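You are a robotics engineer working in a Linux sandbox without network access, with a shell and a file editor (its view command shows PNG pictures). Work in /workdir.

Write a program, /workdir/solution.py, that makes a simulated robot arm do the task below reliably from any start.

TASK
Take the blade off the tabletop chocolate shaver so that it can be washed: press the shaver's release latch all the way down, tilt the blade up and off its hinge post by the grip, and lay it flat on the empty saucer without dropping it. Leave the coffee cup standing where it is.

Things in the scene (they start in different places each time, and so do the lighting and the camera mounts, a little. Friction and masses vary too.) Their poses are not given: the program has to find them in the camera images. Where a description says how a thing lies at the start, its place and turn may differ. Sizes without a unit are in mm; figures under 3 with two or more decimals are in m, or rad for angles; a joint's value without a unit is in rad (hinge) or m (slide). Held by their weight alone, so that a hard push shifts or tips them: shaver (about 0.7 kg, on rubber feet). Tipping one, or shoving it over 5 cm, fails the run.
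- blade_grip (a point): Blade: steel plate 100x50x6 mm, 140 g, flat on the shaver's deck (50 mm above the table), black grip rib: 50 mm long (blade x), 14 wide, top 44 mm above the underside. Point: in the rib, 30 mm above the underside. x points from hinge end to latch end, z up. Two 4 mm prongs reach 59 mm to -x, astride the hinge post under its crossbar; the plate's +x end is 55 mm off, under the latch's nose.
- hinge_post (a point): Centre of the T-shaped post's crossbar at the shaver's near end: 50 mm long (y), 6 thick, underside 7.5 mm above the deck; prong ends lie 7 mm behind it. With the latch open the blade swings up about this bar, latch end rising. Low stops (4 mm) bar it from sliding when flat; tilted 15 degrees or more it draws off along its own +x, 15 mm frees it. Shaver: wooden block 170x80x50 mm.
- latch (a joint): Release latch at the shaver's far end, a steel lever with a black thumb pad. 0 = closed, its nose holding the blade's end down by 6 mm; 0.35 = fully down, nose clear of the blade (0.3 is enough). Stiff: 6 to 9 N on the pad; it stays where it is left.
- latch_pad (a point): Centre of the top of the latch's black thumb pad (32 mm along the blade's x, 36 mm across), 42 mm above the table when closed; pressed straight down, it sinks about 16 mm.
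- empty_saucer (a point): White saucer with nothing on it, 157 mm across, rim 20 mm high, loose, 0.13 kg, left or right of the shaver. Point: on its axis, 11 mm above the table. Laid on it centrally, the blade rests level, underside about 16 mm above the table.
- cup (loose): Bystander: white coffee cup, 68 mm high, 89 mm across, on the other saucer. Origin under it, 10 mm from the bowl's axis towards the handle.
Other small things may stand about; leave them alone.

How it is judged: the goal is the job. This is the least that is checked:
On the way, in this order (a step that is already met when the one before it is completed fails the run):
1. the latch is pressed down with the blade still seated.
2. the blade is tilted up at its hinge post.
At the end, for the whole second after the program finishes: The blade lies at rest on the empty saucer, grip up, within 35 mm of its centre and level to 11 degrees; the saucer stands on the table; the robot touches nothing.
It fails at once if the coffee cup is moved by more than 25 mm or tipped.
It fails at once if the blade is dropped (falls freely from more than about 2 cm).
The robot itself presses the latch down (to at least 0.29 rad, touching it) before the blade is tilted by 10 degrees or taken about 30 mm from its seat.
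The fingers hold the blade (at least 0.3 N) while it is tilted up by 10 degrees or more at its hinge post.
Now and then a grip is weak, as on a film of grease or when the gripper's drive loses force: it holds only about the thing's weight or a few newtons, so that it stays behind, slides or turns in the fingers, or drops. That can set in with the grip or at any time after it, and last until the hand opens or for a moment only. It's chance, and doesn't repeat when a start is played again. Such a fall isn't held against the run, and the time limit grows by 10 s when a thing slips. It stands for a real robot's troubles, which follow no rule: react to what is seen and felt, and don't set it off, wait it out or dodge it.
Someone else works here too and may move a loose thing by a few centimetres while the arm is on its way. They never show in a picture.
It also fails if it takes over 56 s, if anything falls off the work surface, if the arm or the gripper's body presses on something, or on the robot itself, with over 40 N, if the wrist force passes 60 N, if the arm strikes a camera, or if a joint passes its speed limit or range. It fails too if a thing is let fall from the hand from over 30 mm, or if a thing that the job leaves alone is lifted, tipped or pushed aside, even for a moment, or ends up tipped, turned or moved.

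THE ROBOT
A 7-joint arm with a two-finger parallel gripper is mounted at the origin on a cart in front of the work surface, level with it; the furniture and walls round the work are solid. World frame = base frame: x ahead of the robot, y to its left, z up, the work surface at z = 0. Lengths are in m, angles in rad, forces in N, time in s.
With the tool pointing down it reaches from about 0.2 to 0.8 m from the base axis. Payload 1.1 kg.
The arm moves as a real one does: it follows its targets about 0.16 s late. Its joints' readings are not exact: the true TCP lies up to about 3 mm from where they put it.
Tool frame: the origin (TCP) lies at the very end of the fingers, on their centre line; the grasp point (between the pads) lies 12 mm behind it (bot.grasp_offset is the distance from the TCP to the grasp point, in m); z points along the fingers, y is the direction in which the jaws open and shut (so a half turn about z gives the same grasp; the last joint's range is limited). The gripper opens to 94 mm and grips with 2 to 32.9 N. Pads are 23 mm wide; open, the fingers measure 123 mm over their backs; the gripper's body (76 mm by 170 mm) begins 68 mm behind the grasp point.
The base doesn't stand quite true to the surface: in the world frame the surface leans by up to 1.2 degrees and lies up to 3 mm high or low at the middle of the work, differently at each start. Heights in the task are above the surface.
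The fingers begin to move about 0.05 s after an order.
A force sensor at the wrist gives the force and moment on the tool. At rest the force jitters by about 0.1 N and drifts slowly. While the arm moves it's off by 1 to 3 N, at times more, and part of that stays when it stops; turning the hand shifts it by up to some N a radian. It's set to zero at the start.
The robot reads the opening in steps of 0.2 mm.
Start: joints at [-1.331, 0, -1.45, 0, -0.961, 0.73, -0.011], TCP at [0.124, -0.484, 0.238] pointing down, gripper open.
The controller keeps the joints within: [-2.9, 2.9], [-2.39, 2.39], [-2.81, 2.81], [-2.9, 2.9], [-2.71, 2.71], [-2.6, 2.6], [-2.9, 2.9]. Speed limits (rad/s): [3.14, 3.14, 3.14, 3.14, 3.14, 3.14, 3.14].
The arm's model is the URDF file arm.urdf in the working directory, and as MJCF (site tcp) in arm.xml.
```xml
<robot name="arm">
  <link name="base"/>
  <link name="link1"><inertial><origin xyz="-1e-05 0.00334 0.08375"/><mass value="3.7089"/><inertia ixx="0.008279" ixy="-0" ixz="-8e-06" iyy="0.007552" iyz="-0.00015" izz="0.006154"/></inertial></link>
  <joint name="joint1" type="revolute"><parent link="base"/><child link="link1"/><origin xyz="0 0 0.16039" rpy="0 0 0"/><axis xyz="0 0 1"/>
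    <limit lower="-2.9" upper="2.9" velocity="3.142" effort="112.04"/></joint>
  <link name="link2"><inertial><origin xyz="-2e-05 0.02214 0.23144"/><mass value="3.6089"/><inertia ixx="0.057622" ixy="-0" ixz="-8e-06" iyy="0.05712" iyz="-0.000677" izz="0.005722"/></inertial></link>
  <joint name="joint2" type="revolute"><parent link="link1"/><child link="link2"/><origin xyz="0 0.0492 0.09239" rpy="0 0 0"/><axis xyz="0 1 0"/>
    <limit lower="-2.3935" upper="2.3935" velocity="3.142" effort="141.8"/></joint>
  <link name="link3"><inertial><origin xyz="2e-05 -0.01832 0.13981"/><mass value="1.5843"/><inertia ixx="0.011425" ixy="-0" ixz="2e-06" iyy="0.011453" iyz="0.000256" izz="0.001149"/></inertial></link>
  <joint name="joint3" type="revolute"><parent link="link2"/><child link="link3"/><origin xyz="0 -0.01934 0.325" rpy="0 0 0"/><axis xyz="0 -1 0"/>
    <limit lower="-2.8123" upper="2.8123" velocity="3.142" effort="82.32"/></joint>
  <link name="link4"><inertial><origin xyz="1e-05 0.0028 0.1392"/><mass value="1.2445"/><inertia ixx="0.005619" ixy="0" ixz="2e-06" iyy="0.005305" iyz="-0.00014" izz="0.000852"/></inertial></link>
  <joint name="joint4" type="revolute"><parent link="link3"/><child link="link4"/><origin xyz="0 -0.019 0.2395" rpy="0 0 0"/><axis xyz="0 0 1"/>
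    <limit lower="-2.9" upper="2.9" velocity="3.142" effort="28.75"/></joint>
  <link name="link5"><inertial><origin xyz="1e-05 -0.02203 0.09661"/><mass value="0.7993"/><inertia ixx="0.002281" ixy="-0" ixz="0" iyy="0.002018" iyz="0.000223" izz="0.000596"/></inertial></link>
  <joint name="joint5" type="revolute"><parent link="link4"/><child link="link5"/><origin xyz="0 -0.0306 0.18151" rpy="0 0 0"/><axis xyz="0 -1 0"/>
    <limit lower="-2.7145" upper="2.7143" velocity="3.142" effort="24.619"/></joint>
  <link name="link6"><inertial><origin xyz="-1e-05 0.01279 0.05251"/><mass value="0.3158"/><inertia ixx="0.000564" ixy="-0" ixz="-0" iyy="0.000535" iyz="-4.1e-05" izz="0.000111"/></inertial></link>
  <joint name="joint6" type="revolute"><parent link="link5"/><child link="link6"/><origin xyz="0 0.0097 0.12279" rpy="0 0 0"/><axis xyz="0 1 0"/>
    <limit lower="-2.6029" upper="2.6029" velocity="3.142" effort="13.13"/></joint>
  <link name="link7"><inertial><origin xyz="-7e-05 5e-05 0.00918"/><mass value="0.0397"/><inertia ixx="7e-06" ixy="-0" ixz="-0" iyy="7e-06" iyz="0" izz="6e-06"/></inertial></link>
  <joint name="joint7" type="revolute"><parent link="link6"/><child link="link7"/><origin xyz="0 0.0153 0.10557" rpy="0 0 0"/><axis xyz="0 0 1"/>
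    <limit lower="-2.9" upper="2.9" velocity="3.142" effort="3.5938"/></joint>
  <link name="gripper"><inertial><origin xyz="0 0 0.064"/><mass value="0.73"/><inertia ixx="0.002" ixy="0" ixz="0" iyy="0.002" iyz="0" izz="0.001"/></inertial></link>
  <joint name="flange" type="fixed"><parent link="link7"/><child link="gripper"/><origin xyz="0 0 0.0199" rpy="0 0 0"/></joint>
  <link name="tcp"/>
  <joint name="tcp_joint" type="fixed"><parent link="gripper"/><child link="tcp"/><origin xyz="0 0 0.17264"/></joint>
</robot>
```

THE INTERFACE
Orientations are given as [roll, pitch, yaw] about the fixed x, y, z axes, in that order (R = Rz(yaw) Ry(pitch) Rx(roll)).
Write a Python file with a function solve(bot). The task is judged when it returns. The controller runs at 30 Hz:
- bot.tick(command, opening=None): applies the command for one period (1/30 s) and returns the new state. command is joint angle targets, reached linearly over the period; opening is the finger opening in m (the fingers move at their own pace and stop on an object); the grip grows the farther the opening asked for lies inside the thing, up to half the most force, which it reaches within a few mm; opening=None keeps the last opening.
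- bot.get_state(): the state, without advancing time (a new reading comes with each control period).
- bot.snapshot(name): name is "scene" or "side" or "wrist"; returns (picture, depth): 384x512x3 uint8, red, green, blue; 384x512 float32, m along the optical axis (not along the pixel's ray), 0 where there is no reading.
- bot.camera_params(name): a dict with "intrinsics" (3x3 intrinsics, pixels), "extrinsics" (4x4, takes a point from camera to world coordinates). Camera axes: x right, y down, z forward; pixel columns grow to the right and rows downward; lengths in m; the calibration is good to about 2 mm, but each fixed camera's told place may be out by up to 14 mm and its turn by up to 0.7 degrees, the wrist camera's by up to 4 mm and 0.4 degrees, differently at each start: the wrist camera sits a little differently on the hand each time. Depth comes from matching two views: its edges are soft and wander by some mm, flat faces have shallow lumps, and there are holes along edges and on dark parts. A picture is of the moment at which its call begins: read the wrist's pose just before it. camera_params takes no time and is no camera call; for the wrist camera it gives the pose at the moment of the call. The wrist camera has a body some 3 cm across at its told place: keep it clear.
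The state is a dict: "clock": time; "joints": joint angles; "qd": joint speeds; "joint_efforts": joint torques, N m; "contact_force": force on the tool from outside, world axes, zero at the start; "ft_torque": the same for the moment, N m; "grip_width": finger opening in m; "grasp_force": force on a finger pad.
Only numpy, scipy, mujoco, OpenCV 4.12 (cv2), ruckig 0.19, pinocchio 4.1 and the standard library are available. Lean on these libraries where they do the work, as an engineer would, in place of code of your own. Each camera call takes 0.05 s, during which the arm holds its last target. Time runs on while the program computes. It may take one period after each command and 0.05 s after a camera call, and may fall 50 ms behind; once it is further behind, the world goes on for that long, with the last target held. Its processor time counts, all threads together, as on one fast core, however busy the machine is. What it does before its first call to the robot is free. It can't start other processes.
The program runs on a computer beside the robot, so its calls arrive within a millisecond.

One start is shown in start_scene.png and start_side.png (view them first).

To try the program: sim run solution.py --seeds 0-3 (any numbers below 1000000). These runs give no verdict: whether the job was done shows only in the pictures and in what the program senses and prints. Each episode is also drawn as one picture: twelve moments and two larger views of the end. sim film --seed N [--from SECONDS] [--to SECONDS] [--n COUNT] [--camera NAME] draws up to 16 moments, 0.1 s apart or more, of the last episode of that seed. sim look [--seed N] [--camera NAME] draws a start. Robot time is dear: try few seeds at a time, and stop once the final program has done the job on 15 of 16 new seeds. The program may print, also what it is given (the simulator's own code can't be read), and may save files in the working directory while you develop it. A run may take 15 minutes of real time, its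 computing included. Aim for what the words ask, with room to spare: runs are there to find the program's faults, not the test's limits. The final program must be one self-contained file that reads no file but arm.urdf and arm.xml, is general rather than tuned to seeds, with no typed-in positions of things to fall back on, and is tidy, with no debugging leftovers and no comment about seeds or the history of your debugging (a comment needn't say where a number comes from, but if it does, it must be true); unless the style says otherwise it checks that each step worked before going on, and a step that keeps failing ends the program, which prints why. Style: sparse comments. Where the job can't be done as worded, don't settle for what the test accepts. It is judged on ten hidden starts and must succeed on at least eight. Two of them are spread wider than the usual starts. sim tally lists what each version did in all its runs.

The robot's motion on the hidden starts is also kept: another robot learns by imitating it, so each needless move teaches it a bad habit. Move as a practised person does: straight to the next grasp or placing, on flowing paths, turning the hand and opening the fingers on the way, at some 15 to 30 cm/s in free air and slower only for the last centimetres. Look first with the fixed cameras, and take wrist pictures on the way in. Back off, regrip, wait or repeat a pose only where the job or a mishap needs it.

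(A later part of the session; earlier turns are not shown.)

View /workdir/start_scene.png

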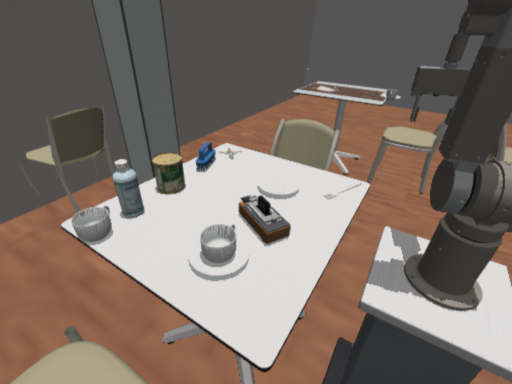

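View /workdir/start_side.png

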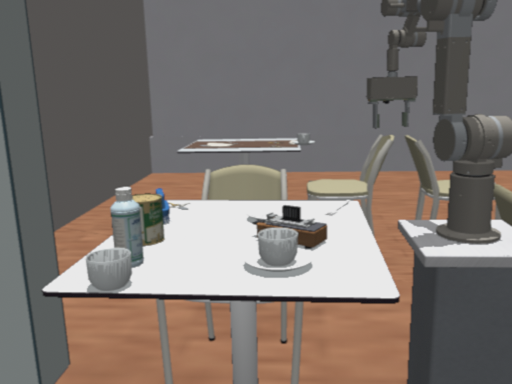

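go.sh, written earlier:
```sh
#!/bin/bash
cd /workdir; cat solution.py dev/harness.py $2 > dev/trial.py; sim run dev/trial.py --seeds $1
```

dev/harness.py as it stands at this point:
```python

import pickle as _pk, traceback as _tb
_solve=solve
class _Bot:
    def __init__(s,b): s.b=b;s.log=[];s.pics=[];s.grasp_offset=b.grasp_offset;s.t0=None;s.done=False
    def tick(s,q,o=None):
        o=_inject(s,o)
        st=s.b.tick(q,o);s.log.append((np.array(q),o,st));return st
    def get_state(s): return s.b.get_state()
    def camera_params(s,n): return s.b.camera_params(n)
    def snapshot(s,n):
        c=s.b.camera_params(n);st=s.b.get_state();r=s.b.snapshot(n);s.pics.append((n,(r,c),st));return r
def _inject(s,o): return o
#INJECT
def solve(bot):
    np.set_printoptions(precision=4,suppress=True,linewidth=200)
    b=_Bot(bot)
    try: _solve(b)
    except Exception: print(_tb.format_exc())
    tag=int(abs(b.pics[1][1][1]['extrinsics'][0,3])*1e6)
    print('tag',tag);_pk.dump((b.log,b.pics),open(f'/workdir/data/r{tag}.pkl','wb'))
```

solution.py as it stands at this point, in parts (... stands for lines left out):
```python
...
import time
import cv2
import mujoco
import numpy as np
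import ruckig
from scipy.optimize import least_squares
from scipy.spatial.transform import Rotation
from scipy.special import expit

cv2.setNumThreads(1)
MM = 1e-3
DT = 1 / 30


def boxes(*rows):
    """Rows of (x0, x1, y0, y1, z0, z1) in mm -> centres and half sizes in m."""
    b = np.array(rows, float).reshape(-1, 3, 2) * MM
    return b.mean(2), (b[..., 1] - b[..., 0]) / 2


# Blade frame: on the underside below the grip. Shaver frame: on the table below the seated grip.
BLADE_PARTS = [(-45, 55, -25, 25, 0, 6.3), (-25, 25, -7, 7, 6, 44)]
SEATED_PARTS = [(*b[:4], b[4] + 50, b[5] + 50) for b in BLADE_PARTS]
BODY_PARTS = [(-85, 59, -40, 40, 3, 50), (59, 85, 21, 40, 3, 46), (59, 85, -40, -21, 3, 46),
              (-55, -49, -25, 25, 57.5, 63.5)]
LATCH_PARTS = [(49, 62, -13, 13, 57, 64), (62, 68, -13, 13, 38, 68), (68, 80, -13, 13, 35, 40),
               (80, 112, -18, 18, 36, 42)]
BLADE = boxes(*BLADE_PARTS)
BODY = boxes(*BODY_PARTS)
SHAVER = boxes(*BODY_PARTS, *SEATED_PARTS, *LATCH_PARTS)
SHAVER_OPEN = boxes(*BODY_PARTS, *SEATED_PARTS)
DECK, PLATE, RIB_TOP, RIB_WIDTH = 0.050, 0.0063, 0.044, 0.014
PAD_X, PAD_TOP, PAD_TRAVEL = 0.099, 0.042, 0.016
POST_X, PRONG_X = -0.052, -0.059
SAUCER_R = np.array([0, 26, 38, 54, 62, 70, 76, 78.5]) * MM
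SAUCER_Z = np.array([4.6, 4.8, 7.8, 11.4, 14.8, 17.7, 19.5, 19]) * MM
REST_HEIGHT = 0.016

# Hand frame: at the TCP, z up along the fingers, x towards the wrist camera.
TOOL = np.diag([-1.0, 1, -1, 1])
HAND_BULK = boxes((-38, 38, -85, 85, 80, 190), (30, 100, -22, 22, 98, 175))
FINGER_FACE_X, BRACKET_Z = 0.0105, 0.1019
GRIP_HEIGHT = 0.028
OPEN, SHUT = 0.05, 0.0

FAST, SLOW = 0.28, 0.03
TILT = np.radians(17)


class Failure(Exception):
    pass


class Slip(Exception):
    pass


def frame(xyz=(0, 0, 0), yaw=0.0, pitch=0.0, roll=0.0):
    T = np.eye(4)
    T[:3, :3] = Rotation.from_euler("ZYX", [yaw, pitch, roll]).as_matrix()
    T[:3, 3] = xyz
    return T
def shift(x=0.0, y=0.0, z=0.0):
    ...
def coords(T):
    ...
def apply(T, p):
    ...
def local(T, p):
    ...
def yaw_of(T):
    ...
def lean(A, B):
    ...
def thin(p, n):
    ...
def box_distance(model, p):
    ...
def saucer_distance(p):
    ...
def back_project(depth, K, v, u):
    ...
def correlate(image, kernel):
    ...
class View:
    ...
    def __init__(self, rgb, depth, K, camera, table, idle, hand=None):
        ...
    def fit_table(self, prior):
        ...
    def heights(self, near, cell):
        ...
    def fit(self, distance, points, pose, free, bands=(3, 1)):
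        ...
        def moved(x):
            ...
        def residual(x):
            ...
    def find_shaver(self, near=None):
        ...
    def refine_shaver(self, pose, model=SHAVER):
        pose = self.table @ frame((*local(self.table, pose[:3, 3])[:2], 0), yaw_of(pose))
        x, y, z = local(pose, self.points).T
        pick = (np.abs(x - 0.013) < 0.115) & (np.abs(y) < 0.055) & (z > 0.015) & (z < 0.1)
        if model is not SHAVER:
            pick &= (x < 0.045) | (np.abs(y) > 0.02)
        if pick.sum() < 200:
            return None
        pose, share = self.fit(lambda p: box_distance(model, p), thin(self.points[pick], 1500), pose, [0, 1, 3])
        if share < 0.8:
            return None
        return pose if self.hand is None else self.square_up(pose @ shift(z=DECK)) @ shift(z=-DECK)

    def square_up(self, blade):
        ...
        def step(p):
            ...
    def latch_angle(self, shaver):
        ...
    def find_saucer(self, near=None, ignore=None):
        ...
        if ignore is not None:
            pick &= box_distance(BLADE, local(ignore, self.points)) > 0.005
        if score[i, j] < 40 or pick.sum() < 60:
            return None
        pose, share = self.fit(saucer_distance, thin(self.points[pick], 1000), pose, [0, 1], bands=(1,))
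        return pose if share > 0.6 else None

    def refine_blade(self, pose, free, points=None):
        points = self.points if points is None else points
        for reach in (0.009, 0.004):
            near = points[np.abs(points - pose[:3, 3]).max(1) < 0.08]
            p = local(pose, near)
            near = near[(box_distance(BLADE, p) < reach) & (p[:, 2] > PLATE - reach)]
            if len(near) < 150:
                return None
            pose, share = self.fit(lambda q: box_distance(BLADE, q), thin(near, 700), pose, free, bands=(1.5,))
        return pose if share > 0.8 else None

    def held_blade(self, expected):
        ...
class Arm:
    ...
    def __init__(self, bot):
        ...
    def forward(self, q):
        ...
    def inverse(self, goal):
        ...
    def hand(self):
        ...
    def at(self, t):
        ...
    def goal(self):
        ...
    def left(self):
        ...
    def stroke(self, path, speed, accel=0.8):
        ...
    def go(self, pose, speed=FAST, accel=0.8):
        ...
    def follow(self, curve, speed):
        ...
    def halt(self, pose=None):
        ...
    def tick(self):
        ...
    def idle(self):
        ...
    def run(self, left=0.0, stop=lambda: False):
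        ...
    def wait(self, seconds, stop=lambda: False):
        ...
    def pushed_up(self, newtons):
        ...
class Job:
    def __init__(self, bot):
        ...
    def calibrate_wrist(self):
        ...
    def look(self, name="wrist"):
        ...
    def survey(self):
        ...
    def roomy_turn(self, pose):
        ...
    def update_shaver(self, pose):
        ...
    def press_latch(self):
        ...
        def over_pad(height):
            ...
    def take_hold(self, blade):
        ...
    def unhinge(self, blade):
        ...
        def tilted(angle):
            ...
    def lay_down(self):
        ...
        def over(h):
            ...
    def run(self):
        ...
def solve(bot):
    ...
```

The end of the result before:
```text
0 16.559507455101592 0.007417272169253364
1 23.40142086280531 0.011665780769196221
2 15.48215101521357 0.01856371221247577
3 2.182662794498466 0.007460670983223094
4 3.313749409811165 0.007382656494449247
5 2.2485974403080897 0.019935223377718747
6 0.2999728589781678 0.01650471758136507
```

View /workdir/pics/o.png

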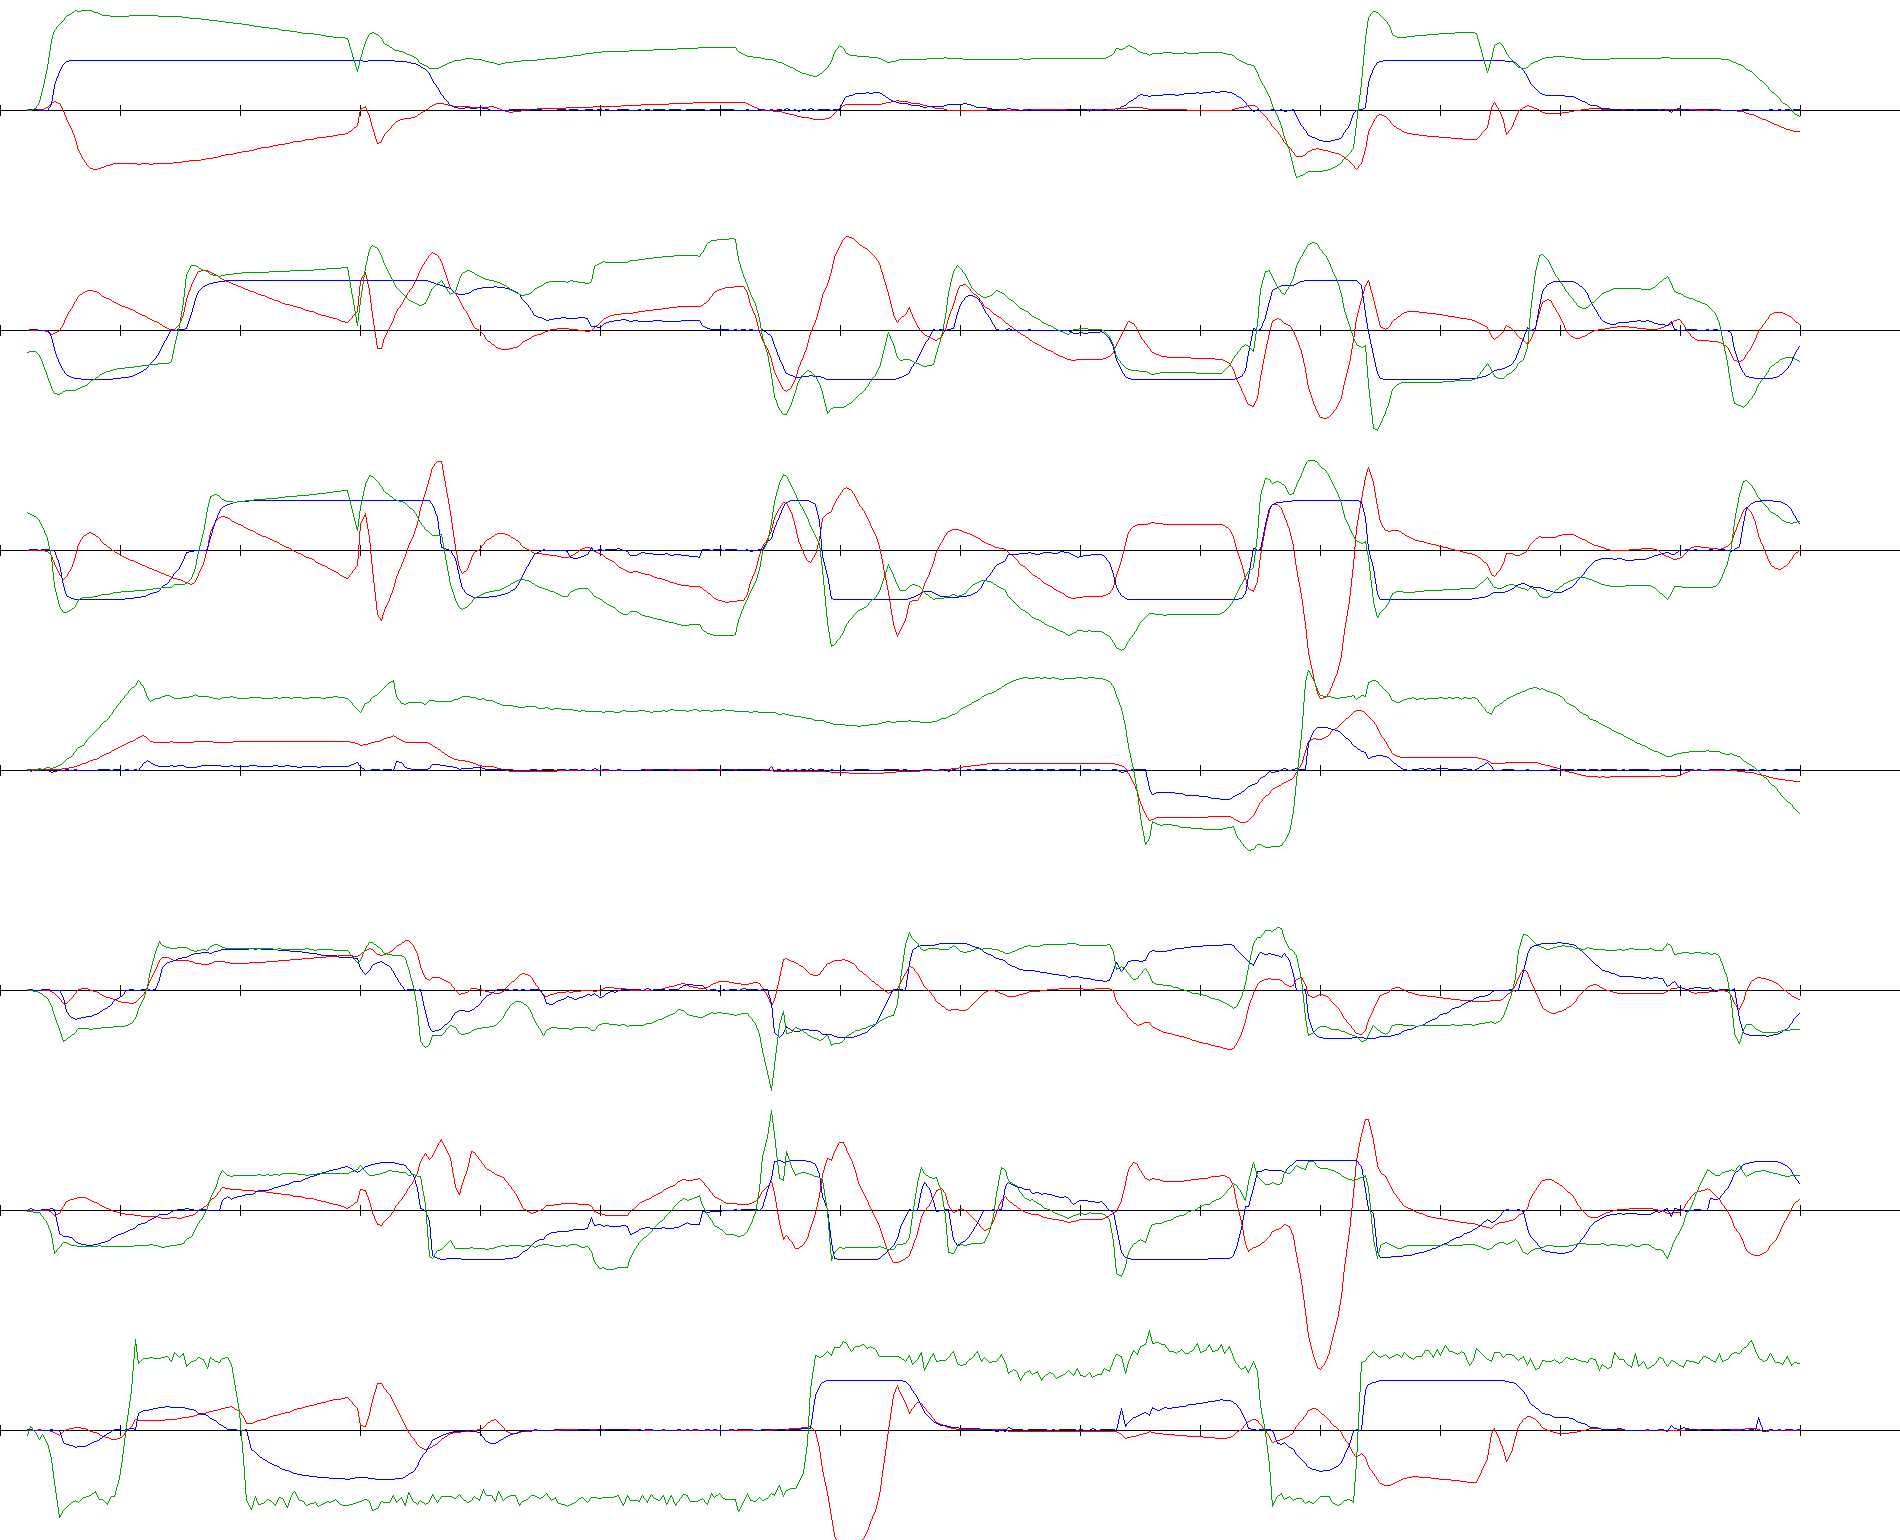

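```bash
cd /workdir; cat > dev/id2.py <<'E'
import sys,pickle,mujoco;import numpy as np
np.set_printoptions(precision=4,suppress=True,linewidth=200)
for tag in sys.argv[1:]:
  log,pics=pickle.load(open(f'data/r{tag}.pkl','rb'))
  t=np.array([l[2]['clock'] for l in log]);C=np.array([l[0] for l in log]);Q=np.array([l[2]['joints'] for l in log]);V=np.array([l[2]['qd'] for l in log]);E=np.array([l[2]['joint_efforts'] for l in log])
  m=mujoco.MjModel.from_xml_path('arm.xml');d=mujoco.MjData(m);G=[]
  for q in Q: d.qpos[:]=q;mujoco.mj_forward(m,d);G.append(d.qfrc_bias.copy())
  E-=np.array(G)
  ok=np.convolve(np.r_[0,np.diff(t)]>.04,np.ones(7),'full')[:len(t)]==0;ok[:6]=0
  for j in range(7):
    for name,extra in(('P',[]),('PI',[1])):
      # effort from delayed command errors
      X=[np.roll(C[:,j],k)-Q[:,j] for k in range(5)]+[V[:,j]]
      if extra: X+=[np.cumsum((np.roll(C[:,j],1)-Q[:,j]))/30, Q[:,j],np.ones(len(t))]
      X=np.array(X).T;c=np.linalg.lstsq(X[ok],E[ok,j],rcond=None)[0]
      print(j,name,c.round(0),'kp',c[:5].sum().round(),(X@c-E[:,j])[ok].std().round(3),E[:,j].std().round(2))
    R=np.mean([np.interp(t-dl,np.ravel(np.c_[t-1/30+1e-6,t]),np.r_[C[0,j],np.repeat(C[:,j],2)[:-1]]) for dl in np.linspace(.11,.22,6)],0)
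    k=ok&(abs(V[:,j])>.01);X=np.c_[V[:,j],np.gradient(V[:,j],t),np.sign(V[:,j])];c=np.linalg.lstsq(X[k],(R-Q[:,j])[k],rcond=None)[0];print('   ',c,(X@c-R+Q[:,j])[k].std().round(4))
E
python dev/id2.py 180691
```

```text
0 P [ 1125.  -374.  -397. -1790.  3220.   -34.] kp 1784.0 3.734 4.93
0 PI [-2063.  4795.   525. -5135.  4269.  -107.   -30.     3.    15.] kp 2390.0 1.131 4.93
    [-0.0133 -0.0005  0.0015] 0.0013
1 P [  93.  662.  -16. -794.  810.  -38.] kp 756.0 7.375 11.66
1 PI [ 604.  -39.  115. -318.  474.  -63.  315.  -27.   -8.] kp 836.0 6.083 11.66
    [-0.0081 -0.0008  0.0022] 0.0038
2 P [ -260.  1199.    28. -1531.  1659.   -44.] kp 1096.0 3.485 7.42
2 PI [ -171.   907.    32. -1163.  1368.   -36.   -48.     3.     2.] kp 973.0 3.348 7.42
    [-0.0133 -0.001   0.0028] 0.0029
3 P [-1430.  2854.    36. -3288.  2253.   -13.] kp 425.0 0.604 0.93
3 PI [ -649.  1379.   129. -1556.  1022.   -23.    82.    11.    -0.] kp 326.0 0.405 0.93
    [ 0.0069 -0.001   0.0049] 0.0011
4 P [-119.  234.   18.  -85.   92.    0.] kp 140.0 0.783 1.26
4 PI [  88.   17.  -17. -154.  269.   -2.  -21.    9.    8.] kp 202.0 0.703 1.26
    [-0.0102  0.0006  0.0009] 0.0027
5 P [  20.   75.   79. -266.  273.   -6.] kp 181.0 0.463 0.75
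5 PI [ -31.  178.   88. -373.  355.   -8.   29.   -5.    3.] kp 217.0 0.429 0.75
    [-0.0231 -0.0017  0.0014] 0.0019
6 P [  49. -272.  737. -825.  400.   -2.] kp 89.0 0.161 0.2
6 PI [  72. -347.  858. -858.  368.   -5.   50.   -5.   -1.] kp 94.0 0.094 0.2
    [-0.0216 -0.0021  0.0011] 0.001
```

```bash
cd /workdir; cat > dev/edit1.py <<'E'
s=open('solution.py').read()
def rep(a,b):
    global s
    assert s.count(a)==1,a
    s=s.replace(a,b)
rep("BLADE_PARTS = [(-45, 55, -25, 25, 0, 6.3), (-25, 25, -7, 7, 6, 44)]",
    "BLADE_PARTS = [(-45, 55, -25, 25, 0, 6.3), (-25, 25, -7, 7, 6, 44), (-59, -45, -25, 25, 0, 4)]")
rep("SHAVER_OPEN =","LATCH_SWEEP = boxes((56, 118, -20, 20, 10, 72))\nSHAVER_OPEN =")
rep("0.099, 0.042","0.102, 0.042")
rep("OPEN, SHUT = 0.05, 0.0","OPEN, AJAR, SHUT = 0.044, 0.032, 0.0\nFIRM_GRIP = 8.0")
rep("FAST, SLOW = 0.28, 0.03\nTILT = np.radians(17)","FAST = 0.28\nTILT, DRAW = np.radians(18), 0.021\nLATCH_OPEN = 0.31")
rep('''class Failure(Exception):
    pass


class Slip(Exception):
    pass
''','''class Failure(Exception):
    """The job can't go on."""


class Mishap(Exception):
    """A step went wrong and can be tried again."""
''')
rep('''        if pick.sum() < 200:
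            return None
        pose, share''','''        if model is BODY:
            pick &= z < DECK + 0.003
        if pick.sum() < 200:
            return None
        pose, share''')
rep("        return pose if self.hand is None else self.square_up(pose @ shift(z=DECK)) @ shift(z=-DECK)",
"""        if self.hand is None or model is BODY:
            return pose
        return self.square_up(pose @ shift(z=DECK)) @ shift(z=-DECK)""")
i=s.index("    def refine_blade");
s=s[:i]+'''    def refine_blade(self, pose, free, points, reaches=(0.009, 0.004)):
        points = points[np.abs(points - pose[:3, 3]).max(1) < 0.09]
        for reach in reaches:
            p = local(pose, points)
            near = points[(box_distance(BLADE, p) < reach) & (p[:, 2] > PLATE - reach)]
            if len(near) < 150:
                return None
            pose, share = self.fit(lambda q: box_distance(BLADE, q), thin(near, 700), pose, free, bands=(1.5,))
        return pose if share > 0.8 else None

    def held_blade(self, expected):
        """Pose of the blade between the fingers, from the part ahead of them, or None."""
        x, y, z = local(expected, self.points).T
        plate = (x > 0.016) & (x < 0.032) & (np.abs(np.abs(y) - 0.017) < 0.005) & (np.abs(z + 0.003) < 0.03)
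        rib = (x > 0.012) & (x < 0.052) & (np.abs(y) < 0.006)
        if plate.sum() < 40:
            return None
        slope, height = np.polyfit(x[plate], z[plate] - PLATE, 1)
        pose = expected @ frame((0, 0, height), 0, -np.arctan(slope))
        x, _, z = local(pose, self.points[rib]).T
        end = x[(z > PLATE + 0.008) & (z < RIB_TOP + 0.004)]
        if len(end) > 20:
            pose = pose @ shift(np.percentile(end, 95) - 0.025)
        pose = self.refine_blade(pose, [0, 2, 4], self.points)
        return pose if pose is not None and abs(local(pose, self.hand[:3, 3])[2] - 0.025) < 0.021 else None

    def find_blade(self, near, shaver, saucer):
        """Pose of a blade lying grip up, with its x axis within a quarter turn of that of `near`, or None."""
        keep = (self.flat[:, 2] > 0.003) & (np.linalg.norm(self.points[:, :2] - near[:2, 3], axis=1) < 0.22)
        points, dark = self.points[keep], self.brightness[keep] < 0.3 * np.percentile(self.brightness, 80)
        p = local(shaver, points)
        loose = (box_distance(BODY, p) > 0.003) & (saucer_distance(local(saucer, points)) > 0.003)
        loose &= box_distance(LATCH_SWEEP, p) > 0
        points, dark = points[loose], dark[loose]
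        cells = ((points[dark, :2] - near[:2, 3] + 0.23) / 0.004).astype(int)
        grid = np.zeros((116, 116), np.uint8)
        grid[tuple(cells.T)] = 1
        labels = cv2.connectedComponents(cv2.dilate(grid, np.ones((2, 2), np.uint8)))[1][tuple(cells.T)]
        best, most = None, 0
        for label in np.argsort(-np.bincount(labels, minlength=1))[:4]:
            rib = points[dark][labels == label]
            if len(rib) < 40:
                break
            top = rib[rib[:, 2] > np.percentile(rib[:, 2], 95) - 0.02]
            axis = np.linalg.eigh(np.cov(top[:, :2].T))[1][:, 1]
            axis *= np.copysign(1, axis @ near[:2, 0])
            start = frame((*top[:, :2].mean(0), np.percentile(top[:, 2], 70)), np.arctan2(axis[1], axis[0]))
            for roll in (0, 0.5, -0.5):
                pose = self.refine_blade(start @ frame(roll=roll) @ shift(z=-RIB_TOP), list(range(6)), points,
                                         (0.02, 0.01, 0.004))
                if pose is None:
                    continue
                p = local(pose, points)
                on = np.abs(box_distance(BLADE, p)) < 0.002
                on_plate, on_rib = on & (np.abs(p[:, 2] - PLATE) < 0.002), on & dark & (p[:, 2] > 0.02)
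                stray = ~on & (np.abs(p[:, 0]) < 0.045) & (np.abs(p[:, 1]) < 0.022)
                score = on.sum() - 2 * stray.sum()
                if on_plate.sum() > 150 and on_rib.sum() > 40 and score > max(most, 0.6 * on.sum()):
                    best, most = pose, score
                    if stray.sum() < 0.08 * on.sum():
                        return self.square_up(best)
        return best if best is None else self.square_up(best)


class Arm:
    """Moves the hand along overlapping jerk-limited strokes, so that corners are rounded."""

    def __init__(self, bot):
        self.model = mujoco.MjModel.from_xml_path("arm.xml")
        self.data = mujoco.MjData(self.model)
        self.bot = bot
        self.state = bot.get_state()
        self.q = np.array(self.state["joints"])
        self.wrist_bend = self.q[4]
        self.base = coords(self.forward(self.q))
        self.strokes = []
        self.t = 0.0
        self.opening = None
        self.watch = None
        self.force = np.array(self.state["contact_force"])
        self.ticked = time.process_time()

    def forward(self, q):
        self.data.qpos[:] = q
        mujoco.mj_kinematics(self.model, self.data)
        T = np.eye(4)
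        T[:3, :3], T[:3, 3] = self.data.site_xmat[0].reshape(3, 3), self.data.site_xpos[0]
        return T @ TOOL

    def inverse(self, goal):
        """Joint 5 keeps its bend, but for straightening at long reach; the other six make the pose."""
        q, J, six = self.q.copy(), np.zeros((6, 7)), [0, 1, 2, 3, 5, 6]
        q[4] = self.wrist_bend * (1 - 0.8 * expit((np.hypot(*goal[:2, 3]) - 0.76) / 0.03))
        for _ in range(4):
            T = self.forward(q)
            error = np.r_[goal[:3, 3] - T[:3, 3], Rotation.from_matrix(goal[:3, :3] @ T[:3, :3].T).as_rotvec()]
            mujoco.mj_comPos(self.model, self.data)
            mujoco.mj_jacSite(self.model, self.data, J[:3], J[3:], 0)
            A = J[:, six]
            q[six] += np.linalg.solve(A.T @ A + 1e-4 * np.eye(6), A.T @ error)
        if np.linalg.norm(error[:3]) > 0.005:
            raise Failure("the hand's goal is out of reach")
        step = np.clip(q, *(self.model.jnt_range.T * 0.98)) - self.q
        return self.q + step / max(1.0, np.abs(step).max() / (2.4 * DT))

    def hand(self):
        return self.forward(self.state["joints"])

    def at(self, t):
        c = self.base.copy()
        for start, profile, path in self.strokes:
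            c += path(profile.at_time(min(t - start, profile.duration))[0][0])
        return c

    def goal(self):
        c = self.at(np.inf)
        return frame(c[:3], *c[3:])

    def left(self):
        return max([start + profile.duration - self.t for start, profile, _ in self.strokes], default=0.0)

    def stroke(self, path, speed):
        """Add the displacement path(s), s from 0 to 1, to whatever motion is under way."""
        d = path(1.0)
        length = max(np.linalg.norm(d[:3]), 0.2 * np.linalg.norm(d[3:]), 1e-4)
        ask, profile = ruckig.InputParameter(1), ruckig.Trajectory(1)
        ask.target_position = [1.0]
        ask.max_velocity, ask.max_acceleration, ask.max_jerk = [speed / length], [0.8 / length], [5.0 / length]
        ruckig.Ruckig(1).calculate(ask, profile)
        self.strokes.append((self.t, profile, path))

    def go(self, pose, speed=FAST):
        d = coords(pose) - self.at(np.inf)
        self.stroke(lambda s: s * d, speed)

    def follow(self, curve, speed):
        first = coords(curve(0.0))
        self.stroke(lambda s: coords(curve(s)) - first, speed)

    def halt(self, at_contact=False):
        """Drop the strokes; at a contact, also take back what the target has run ahead of the hand."""
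        self.base = coords(self.hand()) if at_contact else self.at(self.t)
        self.strokes = []

    def tick(self, lead=0.0):
        self.t += DT + lead
        c = self.at(self.t)
        if self.left() <= 0:
            self.halt()
        self.q = self.inverse(frame(c[:3], *c[3:]))
        self.state = self.bot.tick(self.q, self.opening)
        self.ticked = time.process_time()
        self.force += 0.6 * (self.state["contact_force"] - self.force)
        if self.watch:
            self.watch()

    def idle(self):
        if self.strokes and time.process_time() - self.ticked > 0.022:
            self.tick()

    def run(self, left=0.0, stop=lambda: False):
        """Move until `left` seconds of the motion remain; True if `stop` ended it first."""
        while self.left() > left:
            self.tick()
            if stop():
                return True
        return False

    def wait(self, seconds, stop=lambda: False):
        for _ in range(round(seconds / DT)):
            self.tick()
            if stop():
                return True
        return False

    def finish(self, stop):
        """Complete the motion, lag included, unless `stop` reports a contact first."""
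        touched = self.run(stop=stop) or self.wait(LAG, stop)
        self.halt(touched)
        return touched

    def pushed_up(self, newtons):
        rest = self.force[2]
        return lambda: self.force[2] - rest > newtons


class Job:
    def __init__(self, bot):
        self.bot, self.arm = bot, Arm(bot)
        self.grip = shift(z=GRIP_HEIGHT - bot.grasp_offset)
        self.table = np.eye(4)
        self.mount_error = np.eye(4)
        self.shaver = self.saucer = self.tall = None
        self.in_hand = np.linalg.inv(self.grip)

    def calibrate_wrist(self):
        """Find the wrist camera's offset from where it sees the open fingertips and its bracket."""
        hand, told = self.arm.hand(), self.bot.camera_params("wrist")
        depth = self.bot.snapshot("wrist")[1]
        v, u = np.nonzero((depth > 0) & (depth < 0.18))
        p = local(hand, apply(told["extrinsics"], back_project(depth, told["intrinsics"], v, u)))
        bracket = p[depth[v, u] < 0.07]
        tips = [p[(p[:, 2] < 0.025) & (p[:, 1] * side > 0.03)] for side in (1, -1)]
        if min(map(len, (bracket, *tips))) < 100:
            raise Failure("the wrist camera doesn't show the fingers")
        edge = bracket[bracket[:, 0] > np.percentile(bracket[:, 0], 99) - 0.01]
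        self.mount_error = shift(FINGER_FACE_X - np.mean([np.percentile(t[:, 0], 90) for t in tips]),
                                 -np.mean([np.median(t[:, 1]) for t in tips]),
                                 BRACKET_Z - np.median(edge[:, 2]))

    def look_fixed(self, name):
        told = self.bot.camera_params(name)
        return View(*self.bot.snapshot(name), told["intrinsics"], told["extrinsics"], self.table, self.arm.idle)

    def look(self):
        """A wrist picture on the move: the ticks either side of it make up for the time it takes."""
        self.arm.tick(CAMERA_TIME / 2)
        told, hand = self.bot.camera_params("wrist"), self.arm.hand()
        rgb, depth = self.bot.snapshot("wrist")
        self.arm.tick(CAMERA_TIME / 2)
        camera = hand @ self.mount_error @ np.linalg.solve(hand, told["extrinsics"])
        return View(rgb, depth, told["intrinsics"], camera, self.table, self.arm.idle, hand)

    def survey(self):
        for name in ("scene", "side", "scene"):
            view = self.look_fixed(name)
            if self.tall is None:
                self.table, self.tall = view.table, view.points[(view.flat[:, 2] > 0.03) & (view.flat[:, 0] > 0.25)]
            self.shaver = view.find_shaver() if self.shaver is None else self.shaver
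            self.saucer = view.find_saucer() if self.saucer is None else self.saucer
            if self.shaver is not None and self.saucer is not None:
                self.tall = thin(self.tall[box_distance(SHAVER, local(self.shaver, self.tall)) > 0.03], 3000)
                return
        raise Failure(f"the fixed cameras don't show the {'shaver' if self.shaver is None else 'empty saucer'}")

    def roomy_turn(self, pose):
        """The least turn about the vertical that keeps the hand's bulk clear of tall things."""
        turns = np.radians([0, 20, -20, 40, -40, 60, -60, 90, -90])
        near = self.tall[np.linalg.norm(self.tall - pose[:3, 3], axis=1) < 0.3]
        room = []
        for turn in turns:
            gaps = np.sort(box_distance(HAND_BULK, local(pose @ frame(yaw=turn), near)))
            room.append(gaps[3] if len(gaps) > 3 else 1.0)
            if room[-1] > 0.03:
                break
        return turns[np.argmax(room)]

    def highest_on_way(self, start, end):
        """Height above the table of the tallest thing that a carried blade would pass over."""
        def passed(p, reach):
            way = np.linspace(start[:2, 3], end[:2, 3], 20)
            return p[np.linalg.norm(p[:, None, :2] - way, axis=2).min(1) < reach]

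        shaver = apply(self.shaver, [(x, 0, 0.07) for x in (-0.06, -0.02, 0.02, 0.06, 0.09)])
        heights = np.sort(local(self.table, passed(self.tall, 0.07))[:, 2])
        return max(SAUCER_Z.max(), *heights[-4:-3], *local(self.table, passed(shaver, 0.11))[:, 2], 0.0)

    def saw_shaver(self, pose):
        if pose is not None:
            self.shaver = self.table = pose
        return pose is not None

    def saw_saucer(self, pose):
        if pose is not None:
            self.saucer = self.table = pose
        return pose is not None

    def rise(self, height):
        """Straight up until the TCP is at least `height` above the table."""
        goal = self.arm.goal()
        self.arm.go(shift(z=max(0.0, height - local(self.table, goal[:3, 3])[2])) @ goal, 0.2)

    def reach_latch(self):
        arm = self.arm
        turn = self.roomy_turn(self.shaver @ shift(PAD_X, 0, PAD_TOP - PAD_TRAVEL))

        def over_pad(height):
            return self.shaver @ frame((PAD_X + 0.004 * abs(np.sin(2 * turn)), 0, PAD_TOP + height), turn)

        arm.opening = SHUT
        arm.go(over_pad(0.115))
        arm.run(0.7)
        seen = self.saw_shaver(self.look().find_shaver(self.shaver))
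        arm.go(over_pad(0.115))
        arm.run(0.35 if seen else 0.0)
        if seen:
            arm.go(over_pad(0.006), 0.16)
            arm.run(0.75)
        if not self.saw_shaver(self.look().find_shaver(self.shaver)):
            arm.halt()
            self.saw_shaver(self.look_fixed("scene").find_shaver())
            raise Mishap("the wrist camera doesn't show the shaver")
        arm.go(over_pad(0.006), 0.16)
        if arm.run(0.18, arm.pushed_up(6)):
            arm.halt(at_contact=True)
            raise Mishap("the fingers met something above the latch")

    def press_latch(self):
        """Press until the force jumps at the latch's end stop."""
        arm = self.arm
        start, rest, sliding = arm.goal(), arm.force[2], []

        def bottomed():
            depth, force = PAD_TOP - local(self.shaver, arm.hand()[:3, 3])[2], arm.force[2] - rest
            if 0.004 < depth < 0.012:
                sliding.append(force)
            return force > 16 or (depth > 0.012 and force > max(sliding, default=9) + 3)

        arm.go(start @ shift(z=-PAD_TRAVEL - 0.007), 0.035)
        if not arm.run(0.1, bottomed):
            arm.go(start @ shift(z=-PAD_TRAVEL - 0.018), 0.014)
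            arm.finish(bottomed)
        arm.halt(at_contact=True)

    def reach_blade(self):
        """Go from the latch to the grip, checking on the way that the latch is down."""
        arm = self.arm
        self.rise(DECK + RIB_TOP + 0.01)
        arm.run(0.33)
        arm.opening = OPEN
        arm.go(self.shaver @ shift(0, 0, DECK + RIB_TOP + 0.01), 0.2)
        arm.run(0.27)
        view = self.look()
        if not self.saw_shaver(view.refine_shaver(self.shaver, SHAVER_OPEN)):
            raise Mishap("the shaver isn't where it was")
        angle = view.latch_angle(self.shaver)
        print("latch", angle)
        if angle is None or angle < LATCH_OPEN:
            raise Mishap("the latch isn't fully down")
        return self.shaver @ shift(z=DECK)

    def open_latch(self):
        for _ in range(3):
            try:
                self.reach_latch()
                self.press_latch()
                return self.reach_blade()
            except Mishap as mishap:
                print("Latch:", mishap)
                self.rise(0.14)
                self.arm.run(0.2)
        raise Failure("the latch couldn't be pressed down")

    def take_hold(self, blade):
        arm = self.arm
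        self.in_hand = np.linalg.inv(self.grip)
        blocked = arm.pushed_up(7)
        arm.go(blade @ self.grip, 0.12)
        if arm.run(stop=blocked) or arm.wait(DT, blocked):
            arm.halt(at_contact=True)
            raise Mishap("the fingers met something above the grip")
        rest = arm.force.copy()
        arm.opening = SHUT
        firm = arm.wait(0.6, lambda: arm.state["grasp_force"] > FIRM_GRIP)
        if not firm or abs(arm.state["grip_width"] - RIB_WIDTH) > 0.004:
            raise Mishap("the grip isn't firm")
        return rest

    def watch_blade(self, rest, yielding=False):
        """Each tick: notice a lost or caught blade and, at the hinge, give way to vertical loads."""
        arm, given = self.arm, 0.0

        def watch():
            nonlocal given
            load = arm.force - rest + (0, 0, BLADE_WEIGHT)
            if arm.state["grip_width"] < RIB_WIDTH - 0.004:
                arm.halt()
                raise Mishap("the blade slipped out of the fingers")
            if np.linalg.norm(load) > 14:
                arm.halt(at_contact=True)
                raise Mishap("the blade caught on something")
            if yielding:
                step = np.clip(given + 0.003 * DT * (load[2] - np.clip(load[2], -0.7, 1.2)), -0.004, 0.004) - given
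                given += step
                arm.base[2] += step

        arm.watch = watch

    def check_hold(self, view):
        """Measure how the blade sits in the hand; gives its slide and turn since the last time."""
        expected = view.hand @ self.in_hand
        blade = view.held_blade(expected)
        if blade is None:
            raise Mishap("the blade isn't seen in the fingers")
        self.in_hand = np.linalg.solve(view.hand, blade)
        print("held", coords(self.in_hand), "tilt", np.degrees(lean(blade, self.shaver)))
        return np.linalg.norm(local(expected, apply(blade, (0, 0, GRIP_HEIGHT))) - (0, 0, GRIP_HEIGHT)), lean(blade, expected)

    def hinged(self, blade):
        x, y, z = local(self.shaver, apply(blade, (PRONG_X, 0, 0)))
        return abs(x - POST_X + 0.004) < 0.009 and abs(y) < 0.02 and abs(z - DECK) < 0.007

    def unhinge(self, blade):
        """Swing the blade up about its prong ends, then draw it out from under the crossbar."""
        arm = self.arm
        swing = max(0.0, TILT - lean(blade, self.shaver))

        def tilted(s):
            return blade @ frame((PRONG_X, 0, 0.0015 * min(1.0, 4 * s)), 0, -s * swing) @ shift(-PRONG_X) @ self.grip

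        arm.follow(tilted, 0.065)
        arm.run(0.33)
        slide, turn = self.check_hold(self.look())
        if slide > 0.005 or turn > 0.12 or arm.state["grasp_force"] < FIRM_GRIP:
            raise Mishap("the blade didn't follow the tilt")
        arm.run(0.1)
        arm.go(arm.goal() @ shift(DRAW), 0.07)
        arm.run(0.05)
        arm.go(arm.goal() @ shift(0.004, 0, 0.004), 0.05)
        arm.run(0.15)
        slide, turn = self.check_hold(self.look())
        if slide > 0.006 or turn > 0.2:
            raise Mishap("the blade didn't come off the hinge post")

    def carry(self):
        """Bring the blade, level, to just above the saucer."""
        arm = self.arm
        blade = arm.goal() @ self.in_hand
        yaw = yaw_of(blade)
        turn = self.roomy_turn(self.saucer @ frame((0, 0, REST_HEIGHT), yaw - yaw_of(self.saucer)) @ self.grip)

        def level(xy, height, heading):
            return self.table @ frame((*xy, height), heading - yaw_of(self.table)) @ np.linalg.inv(self.in_hand)

        def over_saucer(height):
            return level(local(self.table, self.saucer[:3, 3])[:2], height, yaw + turn)

        here = local(self.table, blade[:3, 3])
        height = max(self.highest_on_way(blade, self.saucer) + 0.018, here[2] + 0.012)
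        arm.go(level(here[:2], height, yaw), 0.15)
        arm.run(0.35)
        arm.go(over_saucer(height), 0.24)
        arm.run(0.5)
        view = self.look()
        self.check_hold(view)
        if not self.saw_saucer(view.find_saucer(self.saucer, view.hand @ self.in_hand)):
            arm.run()
            view = self.look()
            if not self.saw_saucer(view.find_saucer(self.saucer, view.hand @ self.in_hand)):
                self.saw_saucer(self.look_fixed("scene").find_saucer())
        arm.go(over_saucer(height), 0.2)
        arm.run(0.33)
        arm.go(over_saucer(REST_HEIGHT + 0.007), 0.14)
        arm.run(0.4)
        view = self.look()
        self.check_hold(view)
        self.saw_saucer(view.find_saucer(self.saucer, view.hand @ self.in_hand))
        print("saucer", coords(self.saucer))
        arm.go(over_saucer(REST_HEIGHT + 0.007), 0.14)
        arm.run(0.15)

    def lay_down(self):
        arm = self.arm
        arm.watch = None
        arm.go(shift(z=-0.012) @ arm.goal(), 0.02)
        print("touch", arm.finish(arm.pushed_up(3)))

    def set_down(self):
        """After a mishap, lower a blade that is still in the fingers onto what lies below it."""
        arm = self.arm
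        arm.watch = None
        arm.halt()
        if arm.opening != SHUT or arm.state["grip_width"] < RIB_WIDTH - 0.004:
            return
        hand = arm.goal()
        blade = hand @ self.in_hand
        prongs = local(self.shaver, apply(blade, (PRONG_X, 0, 0)))
        if abs(prongs[0] + 0.03) < 0.05 and abs(prongs[1]) < 0.03 and prongs[2] > DECK - 0.01:
            flat = self.shaver @ frame((*prongs[:2], DECK), yaw_of(blade) - yaw_of(self.shaver)) @ shift(-PRONG_X)
            arm.go(flat @ np.linalg.inv(self.in_hand), 0.06)
            arm.finish(arm.pushed_up(7))
        else:
            arm.go(shift(z=min(0.0, 0.012 - local(self.table, hand[:3, 3])[2])) @ hand, 0.035)
            arm.finish(arm.pushed_up(4))

    def let_go(self):
        arm = self.arm
        arm.opening = OPEN
        arm.wait(0.5, lambda: arm.state["grip_width"] > RIB_WIDTH + 0.003)

    def on_saucer(self, blade):
        x, y, z = local(self.saucer, blade[:3, 3])
        print("final", x, y, z, lean(blade, self.saucer))
        return np.hypot(x, y) < 0.02 and z < 0.024 and lean(blade, self.saucer) < np.radians(7)

    def laid_well(self):
        """Withdraw the hand and check that the blade lies level in the middle of the saucer."""
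        arm = self.arm
        expected = arm.hand() @ self.in_hand
        arm.go(shift(z=0.07) @ arm.goal(), 0.2)
        arm.run()
        view = self.look()
        blade = view.refine_blade(expected, list(range(6)), view.points)
        return blade is not None and self.saw_saucer(view.find_saucer(self.saucer, blade)) and self.on_saucer(blade)

    def seek_blade(self):
        """Look down on the place of a mishap, then on the shaver and the saucer."""
        arm = self.arm
        hand = arm.hand()
        self.rise(0.17)
        for place in (hand, self.shaver, self.saucer):
            near = frame(place[:3, 3], yaw_of(hand))
            arm.run(0.3)
            arm.go(frame((*place[:2, 3], self.table[2, 3] + 0.19), yaw_of(hand)) @ shift(-0.035))
            arm.run()
            view = self.look()
            if np.linalg.norm(self.shaver[:2, 3] - place[:2, 3]) < 0.1:
                self.saw_shaver(view.refine_shaver(self.shaver, BODY))
            blade = view.find_blade(near, self.shaver, self.saucer)
            if blade is not None:
                print("found", coords(blade), coords(np.linalg.solve(self.shaver, blade)))
                if np.linalg.norm(self.saucer[:2, 3] - blade[:2, 3]) < 0.1:
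                    self.saw_saucer(view.find_saucer(self.saucer, blade))
                return blade
        raise Failure("the blade isn't seen lying grip up")

    def run(self):
        arm = self.arm
        self.calibrate_wrist()
        self.survey()
        blade = self.open_latch()
        for _ in range(5):
            try:
                rest = self.take_hold(blade)
                if self.hinged(blade):
                    self.watch_blade(rest, yielding=True)
                    self.unhinge(blade)
                self.watch_blade(rest)
                self.carry()
                self.lay_down()
                self.let_go()
                if self.laid_well():
                    return
                print("Blade: not seen lying level in the middle of the saucer")
            except Mishap as mishap:
                print("Blade:", mishap, arm.state["clock"])
                self.set_down()
                self.let_go()
            blade = self.seek_blade()
            if self.on_saucer(blade):
                return
            arm.opening = AJAR
            arm.go(blade @ shift(z=RIB_TOP + 0.02), 0.2)
            arm.run(0.2)
        raise Failure("the blade couldn't be brought to the saucer in five tries")


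def solve(bot):
    try:
        Job(bot).run()
        print("Done: the blade lies on the saucer.")
    except Failure as failure:
        print("Stopped:", failure)
'''
rep("DT = 1 / 30\n","DT, LAG, CAMERA_TIME = 1 / 30, 0.16, 0.05\n")
rep("REST_HEIGHT = 0.016","REST_HEIGHT, BLADE_WEIGHT = 0.016, 1.4")
open('solution.py','w').write(s)
E
python dev/edit1.py; dev/go.sh 0-3
```

```text
seed 0: ran (27.4 s, 0.08 s of it while the program computed)
  peaks (forces smoothed over 0.04 s; joint_speed as a share of its limit): {'wrist_N': 15.2, 'joint_speed': 0.24}
  printed:
    latch 0.3513927555186217
    held [-0.0019  0.     -0.0281 -0.      0.2192  0.    ] tilt 0.9986176244879597
    Blade: the blade didn't follow the tilt 8.5833
    found [ 0.6118  0.0519  0.0548 -0.0812  0.001   0.0145] [ 0.0019  0.0032  0.0502  0.0298 -0.0022 -0.0049]
    final 0.14054546699105946 -0.1907353149414404 0.05156197598098424 0.00943112292983225
    Blade: the blade caught on something 12.5333
    found [ 0.6143  0.0524  0.0549 -0.0814  0.0035  0.013 ] [ 0.0042  0.0066  0.0502 -0.0102  0.0004 -0.0066]
    final 0.1430459592666523 -0.19020127972141113 0.05163168465377288 0.008411150289256533
    Blade: the blade caught on something 16.25
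    found [ 0.6149  0.0531  0.0549 -0.0792  0.0057  0.0202] [ 0.0045  0.0063  0.0502 -0.0137  0.0025  0.0007]
    final 0.14359739214269168 -0.18958093953899854 0.05162680419565375 0.0037007710007118783
    Blade: the blade caught on something 19.9667
    found [ 0.6145  0.0539  0.0549 -0.0768  0.0041  0.0177] [ 0.0042  0.0068  0.0502 -0.0054  0.0009 -0.0019]
    final 0.1432037263077856 -0.1887355224211788 0.05160217562395751 0.005315991471210373
    Blade: the blade caught on something 23.6167
    found [ 0.615   0.0546  0.0549 -0.0769  0.0042  0.019 ] [ 0.0039  0.0068  0.0502 -0.0042  0.0013 -0.0002]
    final 0.14377904341646922 -0.18804199646158015 0.05160588403104884 0.004954045157489254
    Stopped: the blade couldn't be brought to the saucer in five tries
    tag 180691
seed 1: ran (26.32 s, 0.09 s of it while the program computed)
  peaks (forces smoothed over 0.04 s; joint_speed as a share of its limit): {'wrist_N': 17.8, 'joint_speed': 0.24}
  printed:
    latch 0.361091056467522
    Blade: the blade caught on something 7.8083
    found [0.481  0.1506 0.0511 0.5048 0.0181 0.0073] [ 0.0035 -0.0028  0.0504 -0.0096  0.0024 -0.004 ]
    final 0.05190583092529742 0.3839336193036706 0.0585746654889781 0.008929746547853333
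    Blade: the blade caught on something 11.4583
    found [0.482  0.1512 0.0512 0.5111 0.0197 0.0142] [ 0.0047 -0.0025  0.0505 -0.0042  0.0038  0.0028]
    final 0.052961680020830834 0.38451554059077675 0.058686027987829216 0.010093489343998266
    Blade: the blade caught on something 15.1417
    found [0.4818 0.1507 0.0512 0.5159 0.0189 0.0115] [ 0.0045 -0.0032  0.0505  0.0071  0.0031  0.0002]
    final 0.05268279446136393 0.38402775093625263 0.05867751288272107 0.008922351824602088
    Blade: the blade caught on something 18.825
    found [0.4824 0.1508 0.0512 0.5224 0.0203 0.0146] [ 0.0048 -0.0028  0.0505  0.0059  0.0048  0.003 ]
    final 0.053346624432563376 0.3841196618998988 0.058655782072516004 0.010818447881981065
    Blade: the blade caught on something 22.5083
    found [0.4812 0.1499 0.0512 0.5336 0.0184 0.0196] [ 0.0028 -0.0032  0.0505  0.0172  0.003   0.0081]
    final 0.05215335922141743 0.3831854514021603 0.05865608883737852 0.011787113855238715
    Stopped: the blade couldn't be brought to the saucer in five tries
    tag 208619
seed 2: ran (26.08 s, 0.05 s of it while the program computed)
  peaks (forces smoothed over 0.04 s; joint_speed as a share of its limit): {'wrist_N': 14.29, 'joint_speed': 0.22}
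  printed:
    latch 0.3592876035208677
    Blade: the blade caught on something 7.5667
    found [ 0.5821 -0.0086  0.0511 -0.2797  0.0035  0.0079] [ 0.005  -0.0002  0.0502  0.0292  0.0026 -0.0059]
    final -0.02406013326814775 -0.3183303619452624 0.06581003036581035 0.016349305341767144
    Blade: the blade caught on something 11.25
    found [ 0.5822 -0.0088  0.0512 -0.2831  0.0032  0.0081] [ 0.0048 -0.002   0.0502 -0.0044  0.0022 -0.0057]
    final -0.02397718657801461 -0.3185200335423421 0.06585646000131151 0.016125323912963032
    Blade: the blade caught on something 14.9333
    found [ 0.5821 -0.0088  0.0511 -0.2845  0.0019  0.0147] [ 0.005  -0.0018  0.0501 -0.0062  0.0009  0.001 ]
    final -0.024020051896973656 -0.3185349676192378 0.06577742635368267 0.009446310638882691
    Blade: the blade caught on something 18.6167
    found [ 0.5825 -0.0093  0.0512 -0.2857  0.0043  0.0178] [ 0.0052 -0.0021  0.0503 -0.0163  0.003   0.0042]
    final -0.02366739364942342 -0.3190969582886467 0.06590544476456989 0.0067335068874299926
    Blade: the blade caught on something 22.2667
    found [ 0.5824 -0.0098  0.0512 -0.2878  0.0043  0.0211] [ 0.0053 -0.0029  0.0503 -0.0091  0.0031  0.0073]
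    final -0.023732387687728843 -0.31954533264184326 0.06592569914352285 0.003852642064151551
    Stopped: the blade couldn't be brought to the saucer in five tries
    tag 171454
seed 3: ran (28.42 s, 0.12 s of it while the program computed)
  peaks (forces smoothed over 0.04 s; joint_speed as a share of its limit): {'wrist_N': 15.33, 'joint_speed': 0.26}; upsets: ['saucer_empty was moved 25 mm at 3.6 s']
  printed:
    latch 0.3603701973452262
    Blade: the blade caught on something 7.625
    found [ 0.594   0.0659  0.0495 -0.0885 -0.016   0.0169] [ 0.0044  0.0016  0.0506 -0.0042  0.0008  0.0036]
    final 0.009353587869420331 -0.244941919873377 0.0481657700485406 0.016966147243417252
    held [ 0.      0.     -0.0297  0.      0.2207 -0.    ] tilt 1.115268891029037
    Blade: the blade didn't follow the tilt 12.125
    found [ 0.5944  0.0681  0.0495 -0.0838 -0.0145  0.0154] [0.0047 0.0033 0.0506 0.0086 0.0023 0.002 ]
    final 0.009741615750655339 -0.24278329386213504 0.04812797727213231 0.016571060489412807
    Blade: the blade caught on something 16.075
    found [ 0.5946  0.0681  0.0496 -0.0822 -0.0143  0.0106] [ 0.0047  0.0034  0.0506  0.0036  0.0026 -0.0026]
    final 0.010003095350856854 -0.24278321338503184 0.04822993345123507 0.013205905603867285
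    held [-0.0001  0.     -0.0302  0.      0.2183  0.    ] tilt 0.9694423511633983
    Blade: the blade didn't follow the tilt 20.6583
    found [ 0.593   0.0706  0.0494 -0.0748 -0.0162  0.0085] [ 0.0027  0.0058  0.0506  0.0084  0.0006 -0.0047]
    final 0.008360847563498287 -0.24027079160180603 0.04810683813278876 0.010438859931645677
    Blade: the blade caught on something 24.6083
    found [ 0.5913  0.0709  0.0495 -0.0737 -0.0173  0.0136] [ 0.0009  0.0057  0.0505  0.0121 -0.      0.0005]
    final 0.006645325490985582 -0.23992271197295664 0.048207677191617455 0.013798641206695208
    Stopped: the blade couldn't be brought to the saucer in five tries
    tag 175177
seed 0 drawn, picture: /workdir/pics/film_21_0.png
seed 1 drawn, picture: /workdir/pics/film_21_1.png
seed 2 drawn, picture: /workdir/pics/film_21_2.png
seed 3 drawn, picture: /workdir/pics/film_21_3.png
4 run
```

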